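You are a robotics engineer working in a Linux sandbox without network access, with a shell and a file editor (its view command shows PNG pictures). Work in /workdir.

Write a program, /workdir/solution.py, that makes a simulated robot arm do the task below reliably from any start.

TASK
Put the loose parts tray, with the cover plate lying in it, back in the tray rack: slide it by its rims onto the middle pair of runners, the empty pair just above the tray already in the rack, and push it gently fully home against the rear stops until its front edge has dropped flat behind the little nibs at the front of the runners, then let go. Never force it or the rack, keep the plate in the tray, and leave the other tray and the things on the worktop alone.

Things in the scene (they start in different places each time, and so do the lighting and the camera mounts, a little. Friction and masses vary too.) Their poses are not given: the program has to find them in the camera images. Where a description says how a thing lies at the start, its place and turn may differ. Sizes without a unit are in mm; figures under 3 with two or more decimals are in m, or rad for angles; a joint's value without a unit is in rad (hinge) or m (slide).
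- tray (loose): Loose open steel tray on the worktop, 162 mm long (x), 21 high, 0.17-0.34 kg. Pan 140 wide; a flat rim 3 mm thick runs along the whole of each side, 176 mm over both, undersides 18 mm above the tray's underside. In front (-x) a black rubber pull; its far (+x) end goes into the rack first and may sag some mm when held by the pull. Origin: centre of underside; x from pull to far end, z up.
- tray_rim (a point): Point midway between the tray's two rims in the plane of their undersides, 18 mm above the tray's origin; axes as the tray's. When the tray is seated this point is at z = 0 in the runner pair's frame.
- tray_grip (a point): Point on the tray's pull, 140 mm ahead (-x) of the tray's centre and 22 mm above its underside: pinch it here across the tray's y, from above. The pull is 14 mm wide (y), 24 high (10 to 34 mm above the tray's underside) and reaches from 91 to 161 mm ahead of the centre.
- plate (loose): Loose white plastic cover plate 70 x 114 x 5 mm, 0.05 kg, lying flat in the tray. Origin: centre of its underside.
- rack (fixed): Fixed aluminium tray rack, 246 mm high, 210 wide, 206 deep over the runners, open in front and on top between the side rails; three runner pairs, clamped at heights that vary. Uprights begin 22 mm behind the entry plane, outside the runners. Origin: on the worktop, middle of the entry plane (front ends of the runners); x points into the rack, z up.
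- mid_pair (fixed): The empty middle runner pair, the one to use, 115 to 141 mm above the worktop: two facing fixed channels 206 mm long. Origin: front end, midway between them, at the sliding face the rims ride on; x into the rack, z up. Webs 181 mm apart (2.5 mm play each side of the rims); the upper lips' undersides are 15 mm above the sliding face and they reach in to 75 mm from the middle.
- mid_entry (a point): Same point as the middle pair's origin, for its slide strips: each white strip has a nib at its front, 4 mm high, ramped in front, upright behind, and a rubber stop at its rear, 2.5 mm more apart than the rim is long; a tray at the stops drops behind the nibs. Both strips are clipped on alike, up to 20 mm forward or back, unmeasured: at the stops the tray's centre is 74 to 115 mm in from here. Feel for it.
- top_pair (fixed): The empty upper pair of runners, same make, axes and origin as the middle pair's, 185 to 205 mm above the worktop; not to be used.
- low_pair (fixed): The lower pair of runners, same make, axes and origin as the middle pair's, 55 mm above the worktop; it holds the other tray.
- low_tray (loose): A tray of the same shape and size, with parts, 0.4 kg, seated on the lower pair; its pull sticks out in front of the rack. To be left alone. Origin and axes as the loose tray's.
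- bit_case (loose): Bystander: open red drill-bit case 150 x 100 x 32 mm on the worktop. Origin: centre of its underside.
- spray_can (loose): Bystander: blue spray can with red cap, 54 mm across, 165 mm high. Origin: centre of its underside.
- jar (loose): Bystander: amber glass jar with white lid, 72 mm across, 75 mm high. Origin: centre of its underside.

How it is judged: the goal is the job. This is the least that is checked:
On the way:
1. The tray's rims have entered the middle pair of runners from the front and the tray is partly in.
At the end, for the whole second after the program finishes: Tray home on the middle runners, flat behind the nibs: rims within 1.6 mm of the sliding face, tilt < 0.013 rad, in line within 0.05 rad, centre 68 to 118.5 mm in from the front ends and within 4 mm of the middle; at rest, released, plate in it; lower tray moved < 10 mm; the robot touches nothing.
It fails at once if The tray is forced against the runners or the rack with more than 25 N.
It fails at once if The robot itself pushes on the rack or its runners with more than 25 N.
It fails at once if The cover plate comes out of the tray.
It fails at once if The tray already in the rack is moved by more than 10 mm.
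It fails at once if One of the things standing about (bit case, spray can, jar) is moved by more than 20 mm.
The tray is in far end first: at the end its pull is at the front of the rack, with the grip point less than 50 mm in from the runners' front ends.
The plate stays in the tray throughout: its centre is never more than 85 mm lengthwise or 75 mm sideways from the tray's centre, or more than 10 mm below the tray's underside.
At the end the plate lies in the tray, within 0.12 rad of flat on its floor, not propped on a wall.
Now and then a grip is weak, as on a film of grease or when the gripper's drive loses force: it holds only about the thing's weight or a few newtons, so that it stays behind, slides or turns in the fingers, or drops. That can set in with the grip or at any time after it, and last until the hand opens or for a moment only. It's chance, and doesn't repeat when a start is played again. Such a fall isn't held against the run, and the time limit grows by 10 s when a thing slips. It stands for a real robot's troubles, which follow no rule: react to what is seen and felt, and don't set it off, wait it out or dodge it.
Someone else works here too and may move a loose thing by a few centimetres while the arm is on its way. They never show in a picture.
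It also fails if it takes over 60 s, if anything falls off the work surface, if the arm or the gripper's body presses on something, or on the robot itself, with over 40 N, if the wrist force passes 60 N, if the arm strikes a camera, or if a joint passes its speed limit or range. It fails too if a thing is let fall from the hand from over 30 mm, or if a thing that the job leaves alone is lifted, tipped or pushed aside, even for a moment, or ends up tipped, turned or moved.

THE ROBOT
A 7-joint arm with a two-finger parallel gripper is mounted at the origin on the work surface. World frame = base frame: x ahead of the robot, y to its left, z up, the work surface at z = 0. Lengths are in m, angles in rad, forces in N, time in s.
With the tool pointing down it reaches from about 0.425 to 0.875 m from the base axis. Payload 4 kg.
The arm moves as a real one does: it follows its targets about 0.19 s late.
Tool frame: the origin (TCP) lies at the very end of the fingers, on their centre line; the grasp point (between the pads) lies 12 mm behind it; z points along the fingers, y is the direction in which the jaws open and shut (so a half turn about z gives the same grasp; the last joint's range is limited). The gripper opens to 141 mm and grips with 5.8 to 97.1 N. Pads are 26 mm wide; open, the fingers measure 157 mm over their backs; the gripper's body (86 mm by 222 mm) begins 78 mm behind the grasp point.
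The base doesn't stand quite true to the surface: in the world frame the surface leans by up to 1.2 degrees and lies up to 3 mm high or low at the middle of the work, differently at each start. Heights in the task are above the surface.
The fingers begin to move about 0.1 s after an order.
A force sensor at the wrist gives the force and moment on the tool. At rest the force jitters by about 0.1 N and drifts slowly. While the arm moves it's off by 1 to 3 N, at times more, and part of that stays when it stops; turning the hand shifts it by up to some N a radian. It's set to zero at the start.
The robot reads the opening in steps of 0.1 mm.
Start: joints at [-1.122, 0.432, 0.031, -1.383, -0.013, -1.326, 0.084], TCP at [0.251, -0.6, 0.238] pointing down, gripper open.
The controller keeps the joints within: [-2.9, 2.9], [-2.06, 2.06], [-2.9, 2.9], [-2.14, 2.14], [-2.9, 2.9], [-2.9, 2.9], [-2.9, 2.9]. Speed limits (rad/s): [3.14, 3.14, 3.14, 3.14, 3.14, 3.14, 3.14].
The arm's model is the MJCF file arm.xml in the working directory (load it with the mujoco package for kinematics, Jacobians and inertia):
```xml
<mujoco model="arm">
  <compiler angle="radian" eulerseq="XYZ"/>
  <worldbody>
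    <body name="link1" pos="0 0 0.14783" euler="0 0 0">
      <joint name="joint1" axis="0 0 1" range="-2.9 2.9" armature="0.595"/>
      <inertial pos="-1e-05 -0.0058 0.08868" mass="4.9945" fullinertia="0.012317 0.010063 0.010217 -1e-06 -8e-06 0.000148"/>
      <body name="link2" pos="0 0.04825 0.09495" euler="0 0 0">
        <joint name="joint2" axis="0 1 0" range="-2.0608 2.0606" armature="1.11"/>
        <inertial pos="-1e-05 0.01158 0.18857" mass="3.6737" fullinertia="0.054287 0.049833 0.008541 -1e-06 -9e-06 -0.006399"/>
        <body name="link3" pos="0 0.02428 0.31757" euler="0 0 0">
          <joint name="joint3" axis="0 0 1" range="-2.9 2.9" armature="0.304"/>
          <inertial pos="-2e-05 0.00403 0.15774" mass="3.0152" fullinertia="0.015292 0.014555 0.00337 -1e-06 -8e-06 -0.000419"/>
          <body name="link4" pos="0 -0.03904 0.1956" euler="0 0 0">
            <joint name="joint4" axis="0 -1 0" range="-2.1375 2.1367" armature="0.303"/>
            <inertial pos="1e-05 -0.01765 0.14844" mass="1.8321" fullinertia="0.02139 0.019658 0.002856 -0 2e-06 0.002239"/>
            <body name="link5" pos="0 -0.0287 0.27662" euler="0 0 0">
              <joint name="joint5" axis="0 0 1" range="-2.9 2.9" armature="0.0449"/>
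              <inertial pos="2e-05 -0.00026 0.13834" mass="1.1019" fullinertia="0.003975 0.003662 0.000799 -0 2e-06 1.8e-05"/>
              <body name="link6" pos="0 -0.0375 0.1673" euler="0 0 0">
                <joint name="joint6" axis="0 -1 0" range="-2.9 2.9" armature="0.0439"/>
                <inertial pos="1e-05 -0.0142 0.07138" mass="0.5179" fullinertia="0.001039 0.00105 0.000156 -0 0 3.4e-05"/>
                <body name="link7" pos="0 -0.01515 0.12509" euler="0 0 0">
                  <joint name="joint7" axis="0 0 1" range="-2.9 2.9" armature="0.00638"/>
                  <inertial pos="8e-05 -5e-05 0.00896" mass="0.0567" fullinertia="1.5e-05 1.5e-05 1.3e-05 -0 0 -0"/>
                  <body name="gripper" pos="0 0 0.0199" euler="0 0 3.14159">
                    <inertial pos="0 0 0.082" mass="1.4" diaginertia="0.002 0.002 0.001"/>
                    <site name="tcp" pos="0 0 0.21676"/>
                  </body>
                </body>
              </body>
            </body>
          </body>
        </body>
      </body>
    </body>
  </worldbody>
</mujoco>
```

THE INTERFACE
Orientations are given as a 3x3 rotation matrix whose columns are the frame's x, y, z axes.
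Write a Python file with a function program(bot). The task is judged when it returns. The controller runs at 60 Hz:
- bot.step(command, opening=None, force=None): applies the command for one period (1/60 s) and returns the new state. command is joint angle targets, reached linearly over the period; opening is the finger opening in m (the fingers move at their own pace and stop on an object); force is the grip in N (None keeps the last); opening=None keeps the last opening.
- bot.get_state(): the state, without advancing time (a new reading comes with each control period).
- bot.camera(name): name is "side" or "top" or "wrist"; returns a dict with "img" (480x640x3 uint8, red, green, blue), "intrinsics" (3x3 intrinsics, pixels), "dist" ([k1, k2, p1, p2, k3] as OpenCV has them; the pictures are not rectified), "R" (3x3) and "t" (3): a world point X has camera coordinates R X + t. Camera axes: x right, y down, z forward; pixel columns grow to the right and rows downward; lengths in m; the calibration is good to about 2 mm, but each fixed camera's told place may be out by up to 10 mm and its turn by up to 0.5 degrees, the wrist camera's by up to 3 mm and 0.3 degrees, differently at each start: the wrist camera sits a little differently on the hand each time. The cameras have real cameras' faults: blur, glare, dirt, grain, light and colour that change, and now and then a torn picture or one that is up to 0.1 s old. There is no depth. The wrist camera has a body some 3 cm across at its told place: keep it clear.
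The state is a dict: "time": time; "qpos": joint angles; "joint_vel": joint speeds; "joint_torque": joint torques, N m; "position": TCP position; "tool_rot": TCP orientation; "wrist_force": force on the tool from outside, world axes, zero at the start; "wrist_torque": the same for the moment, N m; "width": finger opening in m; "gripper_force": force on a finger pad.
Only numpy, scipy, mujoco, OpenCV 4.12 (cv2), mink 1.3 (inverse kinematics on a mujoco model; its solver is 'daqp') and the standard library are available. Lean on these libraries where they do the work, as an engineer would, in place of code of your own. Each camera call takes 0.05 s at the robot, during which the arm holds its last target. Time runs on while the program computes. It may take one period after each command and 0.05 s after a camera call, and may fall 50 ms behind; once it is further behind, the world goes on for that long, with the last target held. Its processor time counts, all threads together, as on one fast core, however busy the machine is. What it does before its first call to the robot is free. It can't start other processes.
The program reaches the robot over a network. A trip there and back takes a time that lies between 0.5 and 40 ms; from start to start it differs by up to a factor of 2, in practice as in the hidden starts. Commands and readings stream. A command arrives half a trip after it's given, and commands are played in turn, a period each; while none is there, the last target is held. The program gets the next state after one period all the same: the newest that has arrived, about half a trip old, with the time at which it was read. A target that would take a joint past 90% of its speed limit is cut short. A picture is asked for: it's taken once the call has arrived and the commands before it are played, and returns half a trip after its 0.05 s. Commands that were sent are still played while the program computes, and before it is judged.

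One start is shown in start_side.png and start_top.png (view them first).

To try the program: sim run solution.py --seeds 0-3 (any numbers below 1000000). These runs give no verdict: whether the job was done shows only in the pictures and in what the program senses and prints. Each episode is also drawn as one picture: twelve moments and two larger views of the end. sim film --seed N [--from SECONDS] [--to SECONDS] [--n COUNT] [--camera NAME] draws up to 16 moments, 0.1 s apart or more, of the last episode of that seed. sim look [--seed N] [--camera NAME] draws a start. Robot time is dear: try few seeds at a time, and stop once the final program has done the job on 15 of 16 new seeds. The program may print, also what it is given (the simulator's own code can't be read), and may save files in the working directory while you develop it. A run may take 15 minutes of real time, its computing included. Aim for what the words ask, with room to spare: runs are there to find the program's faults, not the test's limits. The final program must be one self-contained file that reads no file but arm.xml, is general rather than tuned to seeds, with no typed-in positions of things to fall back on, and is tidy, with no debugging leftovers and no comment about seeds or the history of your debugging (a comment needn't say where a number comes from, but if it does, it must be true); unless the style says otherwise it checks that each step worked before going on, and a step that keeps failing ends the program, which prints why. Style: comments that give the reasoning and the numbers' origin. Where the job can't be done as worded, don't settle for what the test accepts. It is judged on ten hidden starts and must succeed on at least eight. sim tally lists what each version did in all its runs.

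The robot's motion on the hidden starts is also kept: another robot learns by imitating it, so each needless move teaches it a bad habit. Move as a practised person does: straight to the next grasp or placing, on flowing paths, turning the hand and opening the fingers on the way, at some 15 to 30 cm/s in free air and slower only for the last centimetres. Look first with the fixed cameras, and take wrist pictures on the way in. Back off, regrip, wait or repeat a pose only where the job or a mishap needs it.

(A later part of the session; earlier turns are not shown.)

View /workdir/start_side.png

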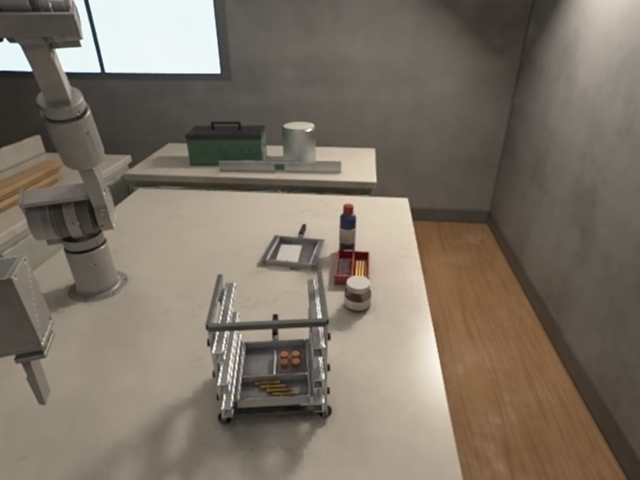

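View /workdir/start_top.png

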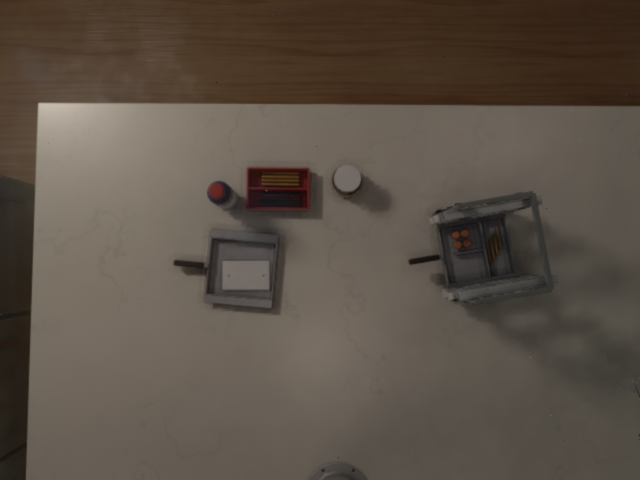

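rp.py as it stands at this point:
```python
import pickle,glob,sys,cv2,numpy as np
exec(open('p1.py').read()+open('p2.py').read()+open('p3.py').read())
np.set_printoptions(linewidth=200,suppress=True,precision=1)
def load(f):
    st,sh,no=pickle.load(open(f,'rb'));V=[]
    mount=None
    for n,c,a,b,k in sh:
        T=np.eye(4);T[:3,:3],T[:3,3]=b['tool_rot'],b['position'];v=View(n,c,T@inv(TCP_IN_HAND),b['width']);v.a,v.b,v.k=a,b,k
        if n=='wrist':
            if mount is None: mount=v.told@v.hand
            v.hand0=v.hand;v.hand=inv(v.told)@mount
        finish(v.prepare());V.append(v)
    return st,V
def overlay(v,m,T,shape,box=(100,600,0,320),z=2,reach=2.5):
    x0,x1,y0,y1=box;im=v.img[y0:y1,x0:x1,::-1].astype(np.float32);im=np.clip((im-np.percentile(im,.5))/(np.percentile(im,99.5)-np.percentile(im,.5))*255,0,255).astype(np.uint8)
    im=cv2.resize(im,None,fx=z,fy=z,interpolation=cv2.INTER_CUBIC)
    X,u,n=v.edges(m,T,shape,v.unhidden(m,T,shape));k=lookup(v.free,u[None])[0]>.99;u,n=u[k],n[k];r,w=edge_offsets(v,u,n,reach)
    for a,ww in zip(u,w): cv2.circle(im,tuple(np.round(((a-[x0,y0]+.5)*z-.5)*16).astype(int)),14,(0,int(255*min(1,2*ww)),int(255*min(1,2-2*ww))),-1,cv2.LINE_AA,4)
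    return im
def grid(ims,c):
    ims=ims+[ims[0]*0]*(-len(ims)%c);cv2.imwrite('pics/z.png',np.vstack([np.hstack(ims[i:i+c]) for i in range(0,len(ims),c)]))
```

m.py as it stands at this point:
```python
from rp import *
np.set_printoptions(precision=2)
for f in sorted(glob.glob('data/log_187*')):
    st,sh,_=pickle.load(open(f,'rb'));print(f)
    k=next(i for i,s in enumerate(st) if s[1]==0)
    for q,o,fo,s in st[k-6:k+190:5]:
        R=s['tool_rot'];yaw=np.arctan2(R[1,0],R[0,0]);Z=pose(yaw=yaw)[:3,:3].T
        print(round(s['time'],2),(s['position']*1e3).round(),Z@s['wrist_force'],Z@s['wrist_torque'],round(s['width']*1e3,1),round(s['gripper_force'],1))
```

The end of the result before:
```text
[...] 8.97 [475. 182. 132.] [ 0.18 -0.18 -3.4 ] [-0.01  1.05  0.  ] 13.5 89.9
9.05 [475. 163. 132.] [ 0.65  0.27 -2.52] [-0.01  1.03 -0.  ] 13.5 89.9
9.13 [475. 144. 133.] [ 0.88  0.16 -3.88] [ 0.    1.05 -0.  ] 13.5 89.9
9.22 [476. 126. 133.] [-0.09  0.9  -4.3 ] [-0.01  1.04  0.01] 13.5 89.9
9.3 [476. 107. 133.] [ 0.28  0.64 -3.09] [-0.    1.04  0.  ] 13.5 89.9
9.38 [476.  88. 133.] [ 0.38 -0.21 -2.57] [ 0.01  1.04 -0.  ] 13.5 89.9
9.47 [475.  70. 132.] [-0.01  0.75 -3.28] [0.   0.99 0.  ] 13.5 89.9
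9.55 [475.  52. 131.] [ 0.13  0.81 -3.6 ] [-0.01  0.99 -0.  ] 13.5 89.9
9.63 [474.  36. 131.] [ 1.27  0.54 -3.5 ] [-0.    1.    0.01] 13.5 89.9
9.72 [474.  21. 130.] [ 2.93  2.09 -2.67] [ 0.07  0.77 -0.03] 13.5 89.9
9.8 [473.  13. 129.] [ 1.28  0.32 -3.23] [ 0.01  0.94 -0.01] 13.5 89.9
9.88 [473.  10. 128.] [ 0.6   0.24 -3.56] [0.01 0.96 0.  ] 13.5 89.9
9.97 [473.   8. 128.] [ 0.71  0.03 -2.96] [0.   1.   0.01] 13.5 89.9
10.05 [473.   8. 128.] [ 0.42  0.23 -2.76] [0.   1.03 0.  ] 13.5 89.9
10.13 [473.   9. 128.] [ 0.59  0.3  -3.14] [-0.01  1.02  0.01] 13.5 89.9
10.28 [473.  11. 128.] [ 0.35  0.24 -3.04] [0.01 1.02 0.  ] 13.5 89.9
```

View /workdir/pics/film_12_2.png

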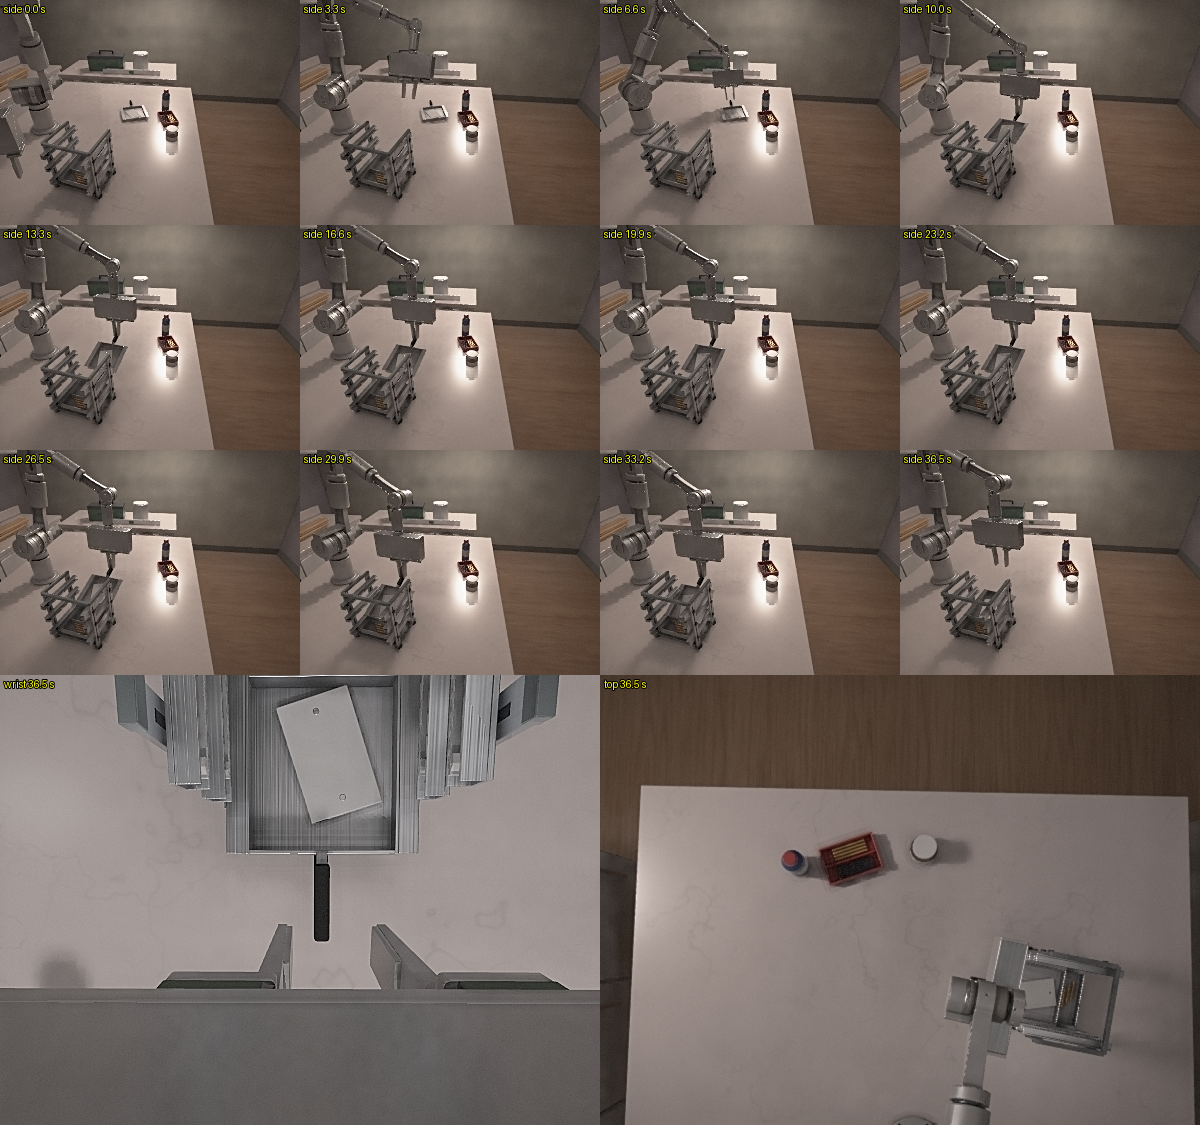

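```bash
cd /workdir; cat > m.py <<'E'
from rp import *
ims=[]
for f,c,tr in zip(sorted(glob.glob('data/log_187*')),[[452,-67,2.3,-1787,1.4,7],[569.7,-168.6,3.7,-1546.5,3.4,-13],[429,-238.6,3.2,-1757,16,19]],[[-240.6,131.2,0,120],[-317,-143,0,230],[-475,-.7,0,522]]):
    st,V=load(f);R=pose(*np.array(c)*MM)
    for v in V[7:9]:
        s,T=finish(search(v,TRAY,R@pose(*np.array(tr)*MM),TRAY.shape,.01,.0015,np.arange(-.06,.07,.02)))
        T,s,fo=finish(fit([v],TRAY,T,TRAY.shape,[.01,.01,.005,.002,.002,.03],(6,5,4,3,3,3,2,2,2)));ims.append(overlay(v,TRAY,T,s,(180,530,0,310),2.5));print(coords(inv(R)@T)*1e3)
    for v in V:
        g=v.img[:306].astype(np.float32).mean(2);d=np.abs(np.diff(g,axis=0));e=np.maximum(d[1:-1]-d[2:]-d[:-2],0)**2;e=e.mean(1);print('%.1f'%(e.max()/np.median(e)),e.argmax(),end=' | ')
    print()
cv2.imwrite('pics/z.png',np.vstack([np.hstack(ims[i:i+2]) for i in (0,2,4)]))
E
python m.py
```

View /workdir/pics/z.png

```text
[-242.1  134.    -5.1  144.2    0.2    0.6]
[-241.7  131.8    1.9  123.6   -0.2   -0.4]
13.3 264 | 264.6 269 | 23.7 151 | 8.6 94 | 6.4 23 | 6.3 96 | 5.8 266 | 14.5 266 | 73.5 226 | 30.9 178 | 50.6 178 | 125.8 222 | 159.4 224 | 86.6 211 | 
[-317.7 -142.3    3.7  236.6   -0.4   -0.6]
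[-316.9 -142.4   -5.1  244.6   -0.2    0.1]
8.6 291 | 45.5 118 | 313.4 117 | 2.9 263 | 5.4 265 | 4.1 265 | 6.3 263 | 4.3 263 | 3.3 192 | 5.9 158 | 9.7 182 | 6.9 113 | 5.8 117 | 5.6 18 | 
[-472.2    0.8    6.5  531.9   -0.5   -0.5]
[-473.5    2.2   -1.   543.7   -0.1   -0. ]
12.8 264 | 98.7 113 | 19.1 302 | 2.7 102 | 208.6 95 | 18.1 264 | 20.4 264 | 11.6 264 | 11.9 170 | 26.0 171 | 323.3 171 | 52.8 176 | 118.5 190 | 60.1 184 |
```

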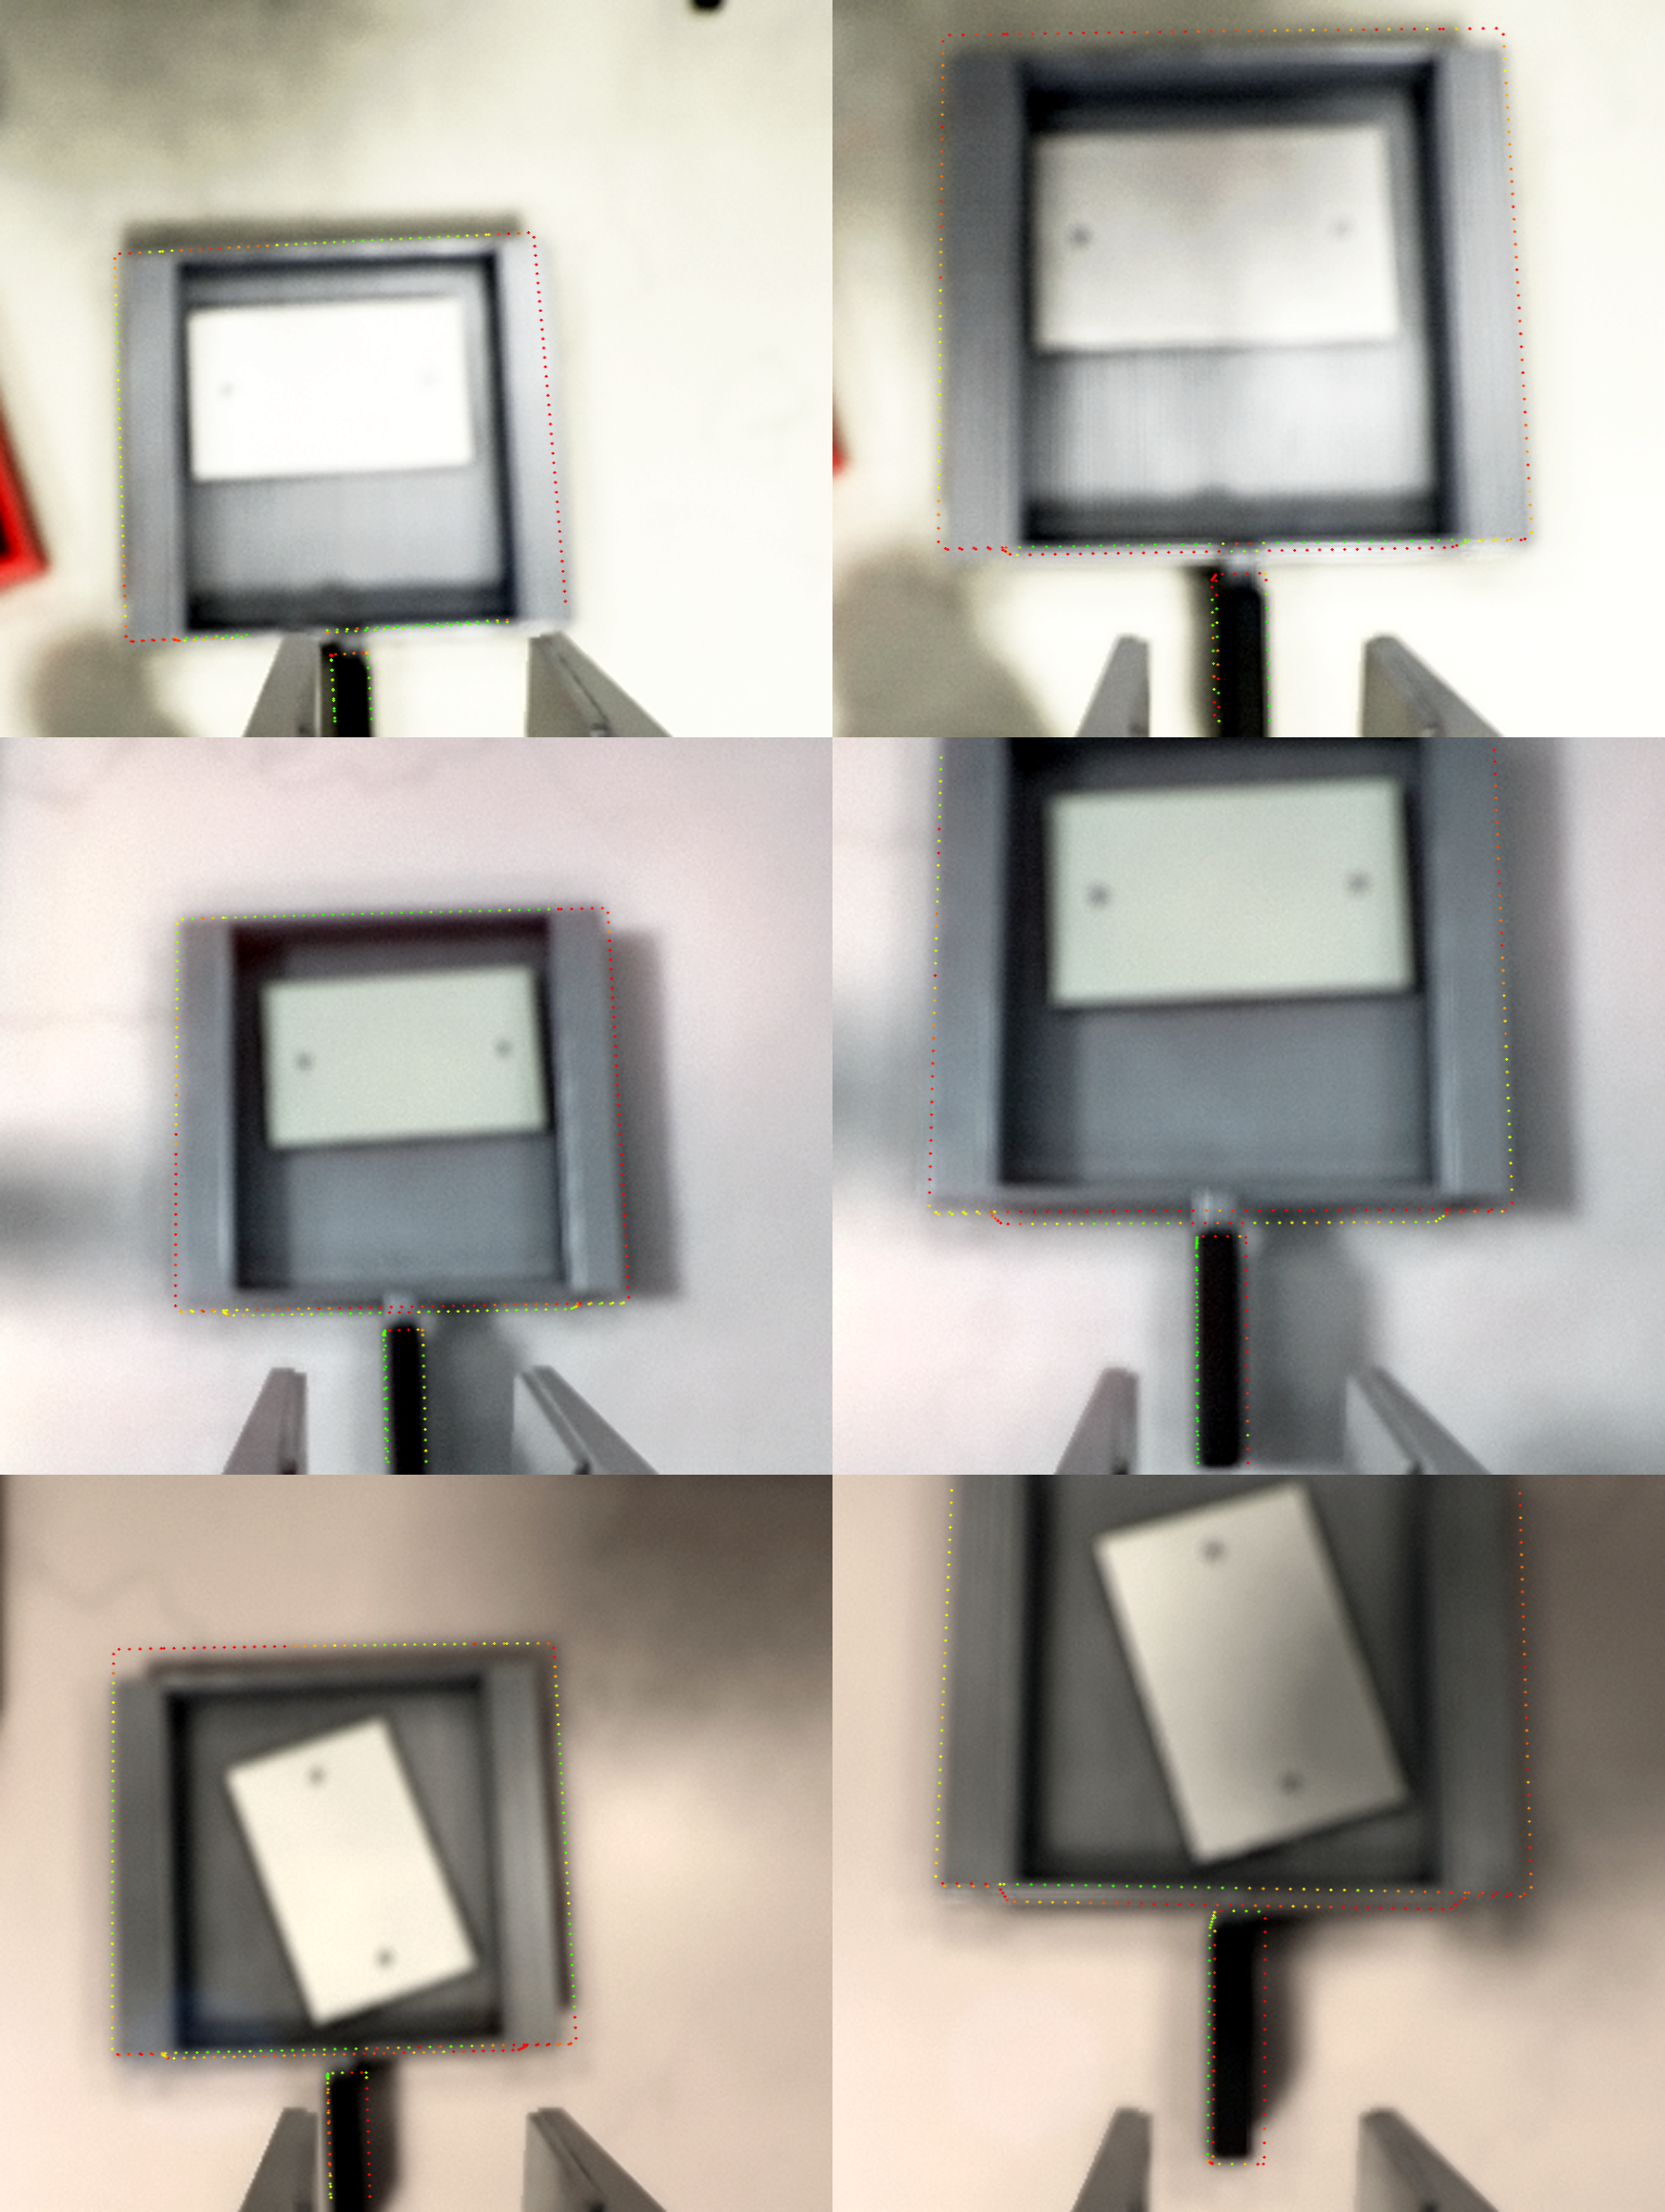

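```bash
cd /workdir; cat > m.py <<'E'
from rp import *
np.set_printoptions(precision=1,linewidth=250)
f,out,log=pickle.load(open('data/survey.pkl','rb'));VV=[]
for c,s in out[7:14]:
    T=np.eye(4);T[:3,:3],T[:3,3]=s['tool_rot'],s['position'];v=View('wrist',c,T@inv(TCP_IN_HAND),s['width']);finish(v.prepare());VV.append(v)
st,V=load(sorted(glob.glob('data/log_187*'))[0])
tab=pose(.436,.158,.003,np.radians(-88))
cases=[(v,v.hand@inv(pose(-.14,0,.022,pitch=-np.radians(25)))) for v in VV[4:6]]+[(v,v.hand@inv(grip_pose())) for v in V[9:11]]+[(VV[0],tab),(VV[1],tab)]
ims=[]
for v,T in cases:
    s,T=finish(search(v,TRAY,T,TRAY.shape,.015,.0015,np.arange(-.06,.07,.02)))
    T,s,fo=finish(fit([v],TRAY,T,TRAY.shape,[.01,.01,.01,.01,.03,.03],(8,8,6,5,4,3,3,3,2,2,2)));ims.append(overlay(v,TRAY,T,s,(170,540,0,310),1.8));print(coords(inv(v.hand)@T)*1e3,fo)
    for ax,rng,other,z in ((1,(-100,100),(-60,-20),21),(0,(-100,95),(20,50),21),(1,(-20,20),(-112,-98),34),(0,(-100,95),(72,84),21)):
        a=np.arange(*rng,.25);P=np.zeros((20,len(a),3));P[...,ax]=a;P[...,1-ax]=np.linspace(*other,20)[:,None];P[...,2]=z
        p=lookup(v.light,v.pixels(moved(v.extrinsic@T,P*MM))).mean(0);d=cv2.GaussianBlur(np.gradient(p)[None],(0,0),2)[0]/(p+.01)**.5*40;ad=abs(np.gradient(cv2.GaussianBlur(p[None],(0,0),2)[0]))
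        print('  ',ax,[(float(a[i]),round(float(d[i]),1)) for i in range(1,len(a)-1) if ad[i]>ad[i-1] and ad[i]>=ad[i+1] and abs(d[i])>.15])
grid(ims,3)
E
python m.py
```

View /workdir/pics/z.png

```text
[111.8   0.5 -79.8  -5.6 468.   -7.1] [np.float64(0.6420403294216682)]
   1 [(-88.0, -1.4), (-62.0, -0.4), (-55.5, 0.2), (-48.5, 0.6), (57.75, -0.6), (63.5, 0.5), (87.75, 1.5)]
   0 [(-88.5, -1.2), (-80.5, -0.8), (-49.75, -0.3), (-44.5, 0.8), (21.75, -0.7), (44.25, -3.1)]
   1 [(-6.75, -2.7), (7.0, 2.9)]
   0 [(-82.25, -1.8), (44.25, -2.6)]
[111.8   0.4 -79.8  -5.6 467.9  -7.2] [np.float64(0.6533001514549293)]
   1 [(-87.75, -1.5), (-61.75, -0.4), (-55.5, 0.2), (-48.5, 0.6), (57.75, -0.6), (63.5, 0.5), (87.75, 1.5)]
   0 [(-88.5, -1.2), (-80.5, -0.9), (-49.75, -0.2), (-44.5, 0.9), (21.75, -0.7), (44.25, -3.3)]
   1 [(-6.75, -2.8), (7.0, 3.0)]
   0 [(-82.25, -1.8), (44.25, -2.7)]
[124.9   0.2 -69.7   9.2 314.    5.5] [np.float64(0.41327471161909723)]
   1 [(-88.0, -1.1), (-84.25, -0.2), (-81.0, -0.2), (-73.25, -0.3), (-63.0, -0.8), (-55.75, 0.7), (53.25, -0.4), (54.75, -0.4), (64.0, 0.8), (88.25, 1.2), (98.75, -0.2)]
   0 [(-94.0, -0.3), (-91.75, -0.4), (-86.75, 0.2), (-81.0, -1.1), (-74.75, 0.2), (-73.0, 0.2), (-70.75, 0.2), (-68.25, 0.3), (-24.25, -0.4), (-19.25, 1.2), (-18.0, 1.1), (22.25, -8.9)]
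   1 [(-6.0, -4.3), (7.0, 4.3)]
   0 [(-98.5, 0.3), (-81.25, -1.8), (22.5, -4.9)]
[125.4  -0.1 -67.9   6.4 305.9  -9.7] [np.float64(0.48959370421464143)]
   1 [(-88.0, -1.4), (-79.75, -0.2), (-72.0, -0.2), (-62.25, -0.7), (-54.5, 0.6), (50.0, -0.2), (52.75, -0.4), (55.25, -0.4), (64.5, 0.7), (88.0, 2.0)]
   0 [(-85.75, -1.0), (-81.0, -0.8), (-75.25, 0.2), (-72.75, 0.2), (-68.25, 0.3), (-23.5, -0.5), (-19.75, 1.0), (-18.5, 1.0), (21.25, -7.3)]
   1 [(-6.75, -3.7), (7.0, 3.9)]
   0 [(-81.5, -1.9), (22.0, -5.5)]
[  51.6   -0.6 -221.3  -16.8  472.4  -18.1] [np.float64(0.5614686705429578)]
   1 [(-88.75, -0.4), (-68.5, -0.5), (-61.25, 0.4), (-49.0, 0.6), (60.0, -0.7), (67.75, 0.3), (88.0, 0.6)]
   0 [(-90.25, -0.7), (-80.75, -1.0), (-68.5, 0.3), (-51.0, -0.2), (-45.5, 1.0), (22.25, -0.6), (24.0, -0.7), (81.0, 0.2)]
   1 [(-6.5, -1.4), (7.0, 1.2)]
   0 [(-98.5, -0.2), (-86.75, -0.3), (-83.75, -0.3), (81.0, 0.2)]
[  88.9   -0.4 -139.4  -16.8  486.2   -4.6] [np.float64(0.39979734307517173)]
   1 [(-97.25, -0.2), (-88.25, -0.4), (-67.25, -0.2), (-64.0, -0.3), (-57.25, 0.2), (-47.75, 0.4), (58.5, -0.4), (64.5, 0.3), (87.5, 0.5), (98.25, 0.2)]
   0 [(-91.5, -0.7), (-85.75, 0.2), (-81.0, -0.8), (-68.75, 0.2), (-52.0, -0.2), (-46.0, 0.6), (22.0, -0.6), (72.25, 0.2), (77.5, 0.3), (81.25, 0.3), (83.5, 0.2)]
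   1 [(-18.75, -0.2), (-16.0, -0.2), (-5.75, -1.6), (7.25, 1.4), (17.75, 0.2)]
   0 [(-98.75, -0.2), (-87.5, -0.4), (-85.0, -0.5), (-82.5, -0.5), (81.0, 0.5)]
```

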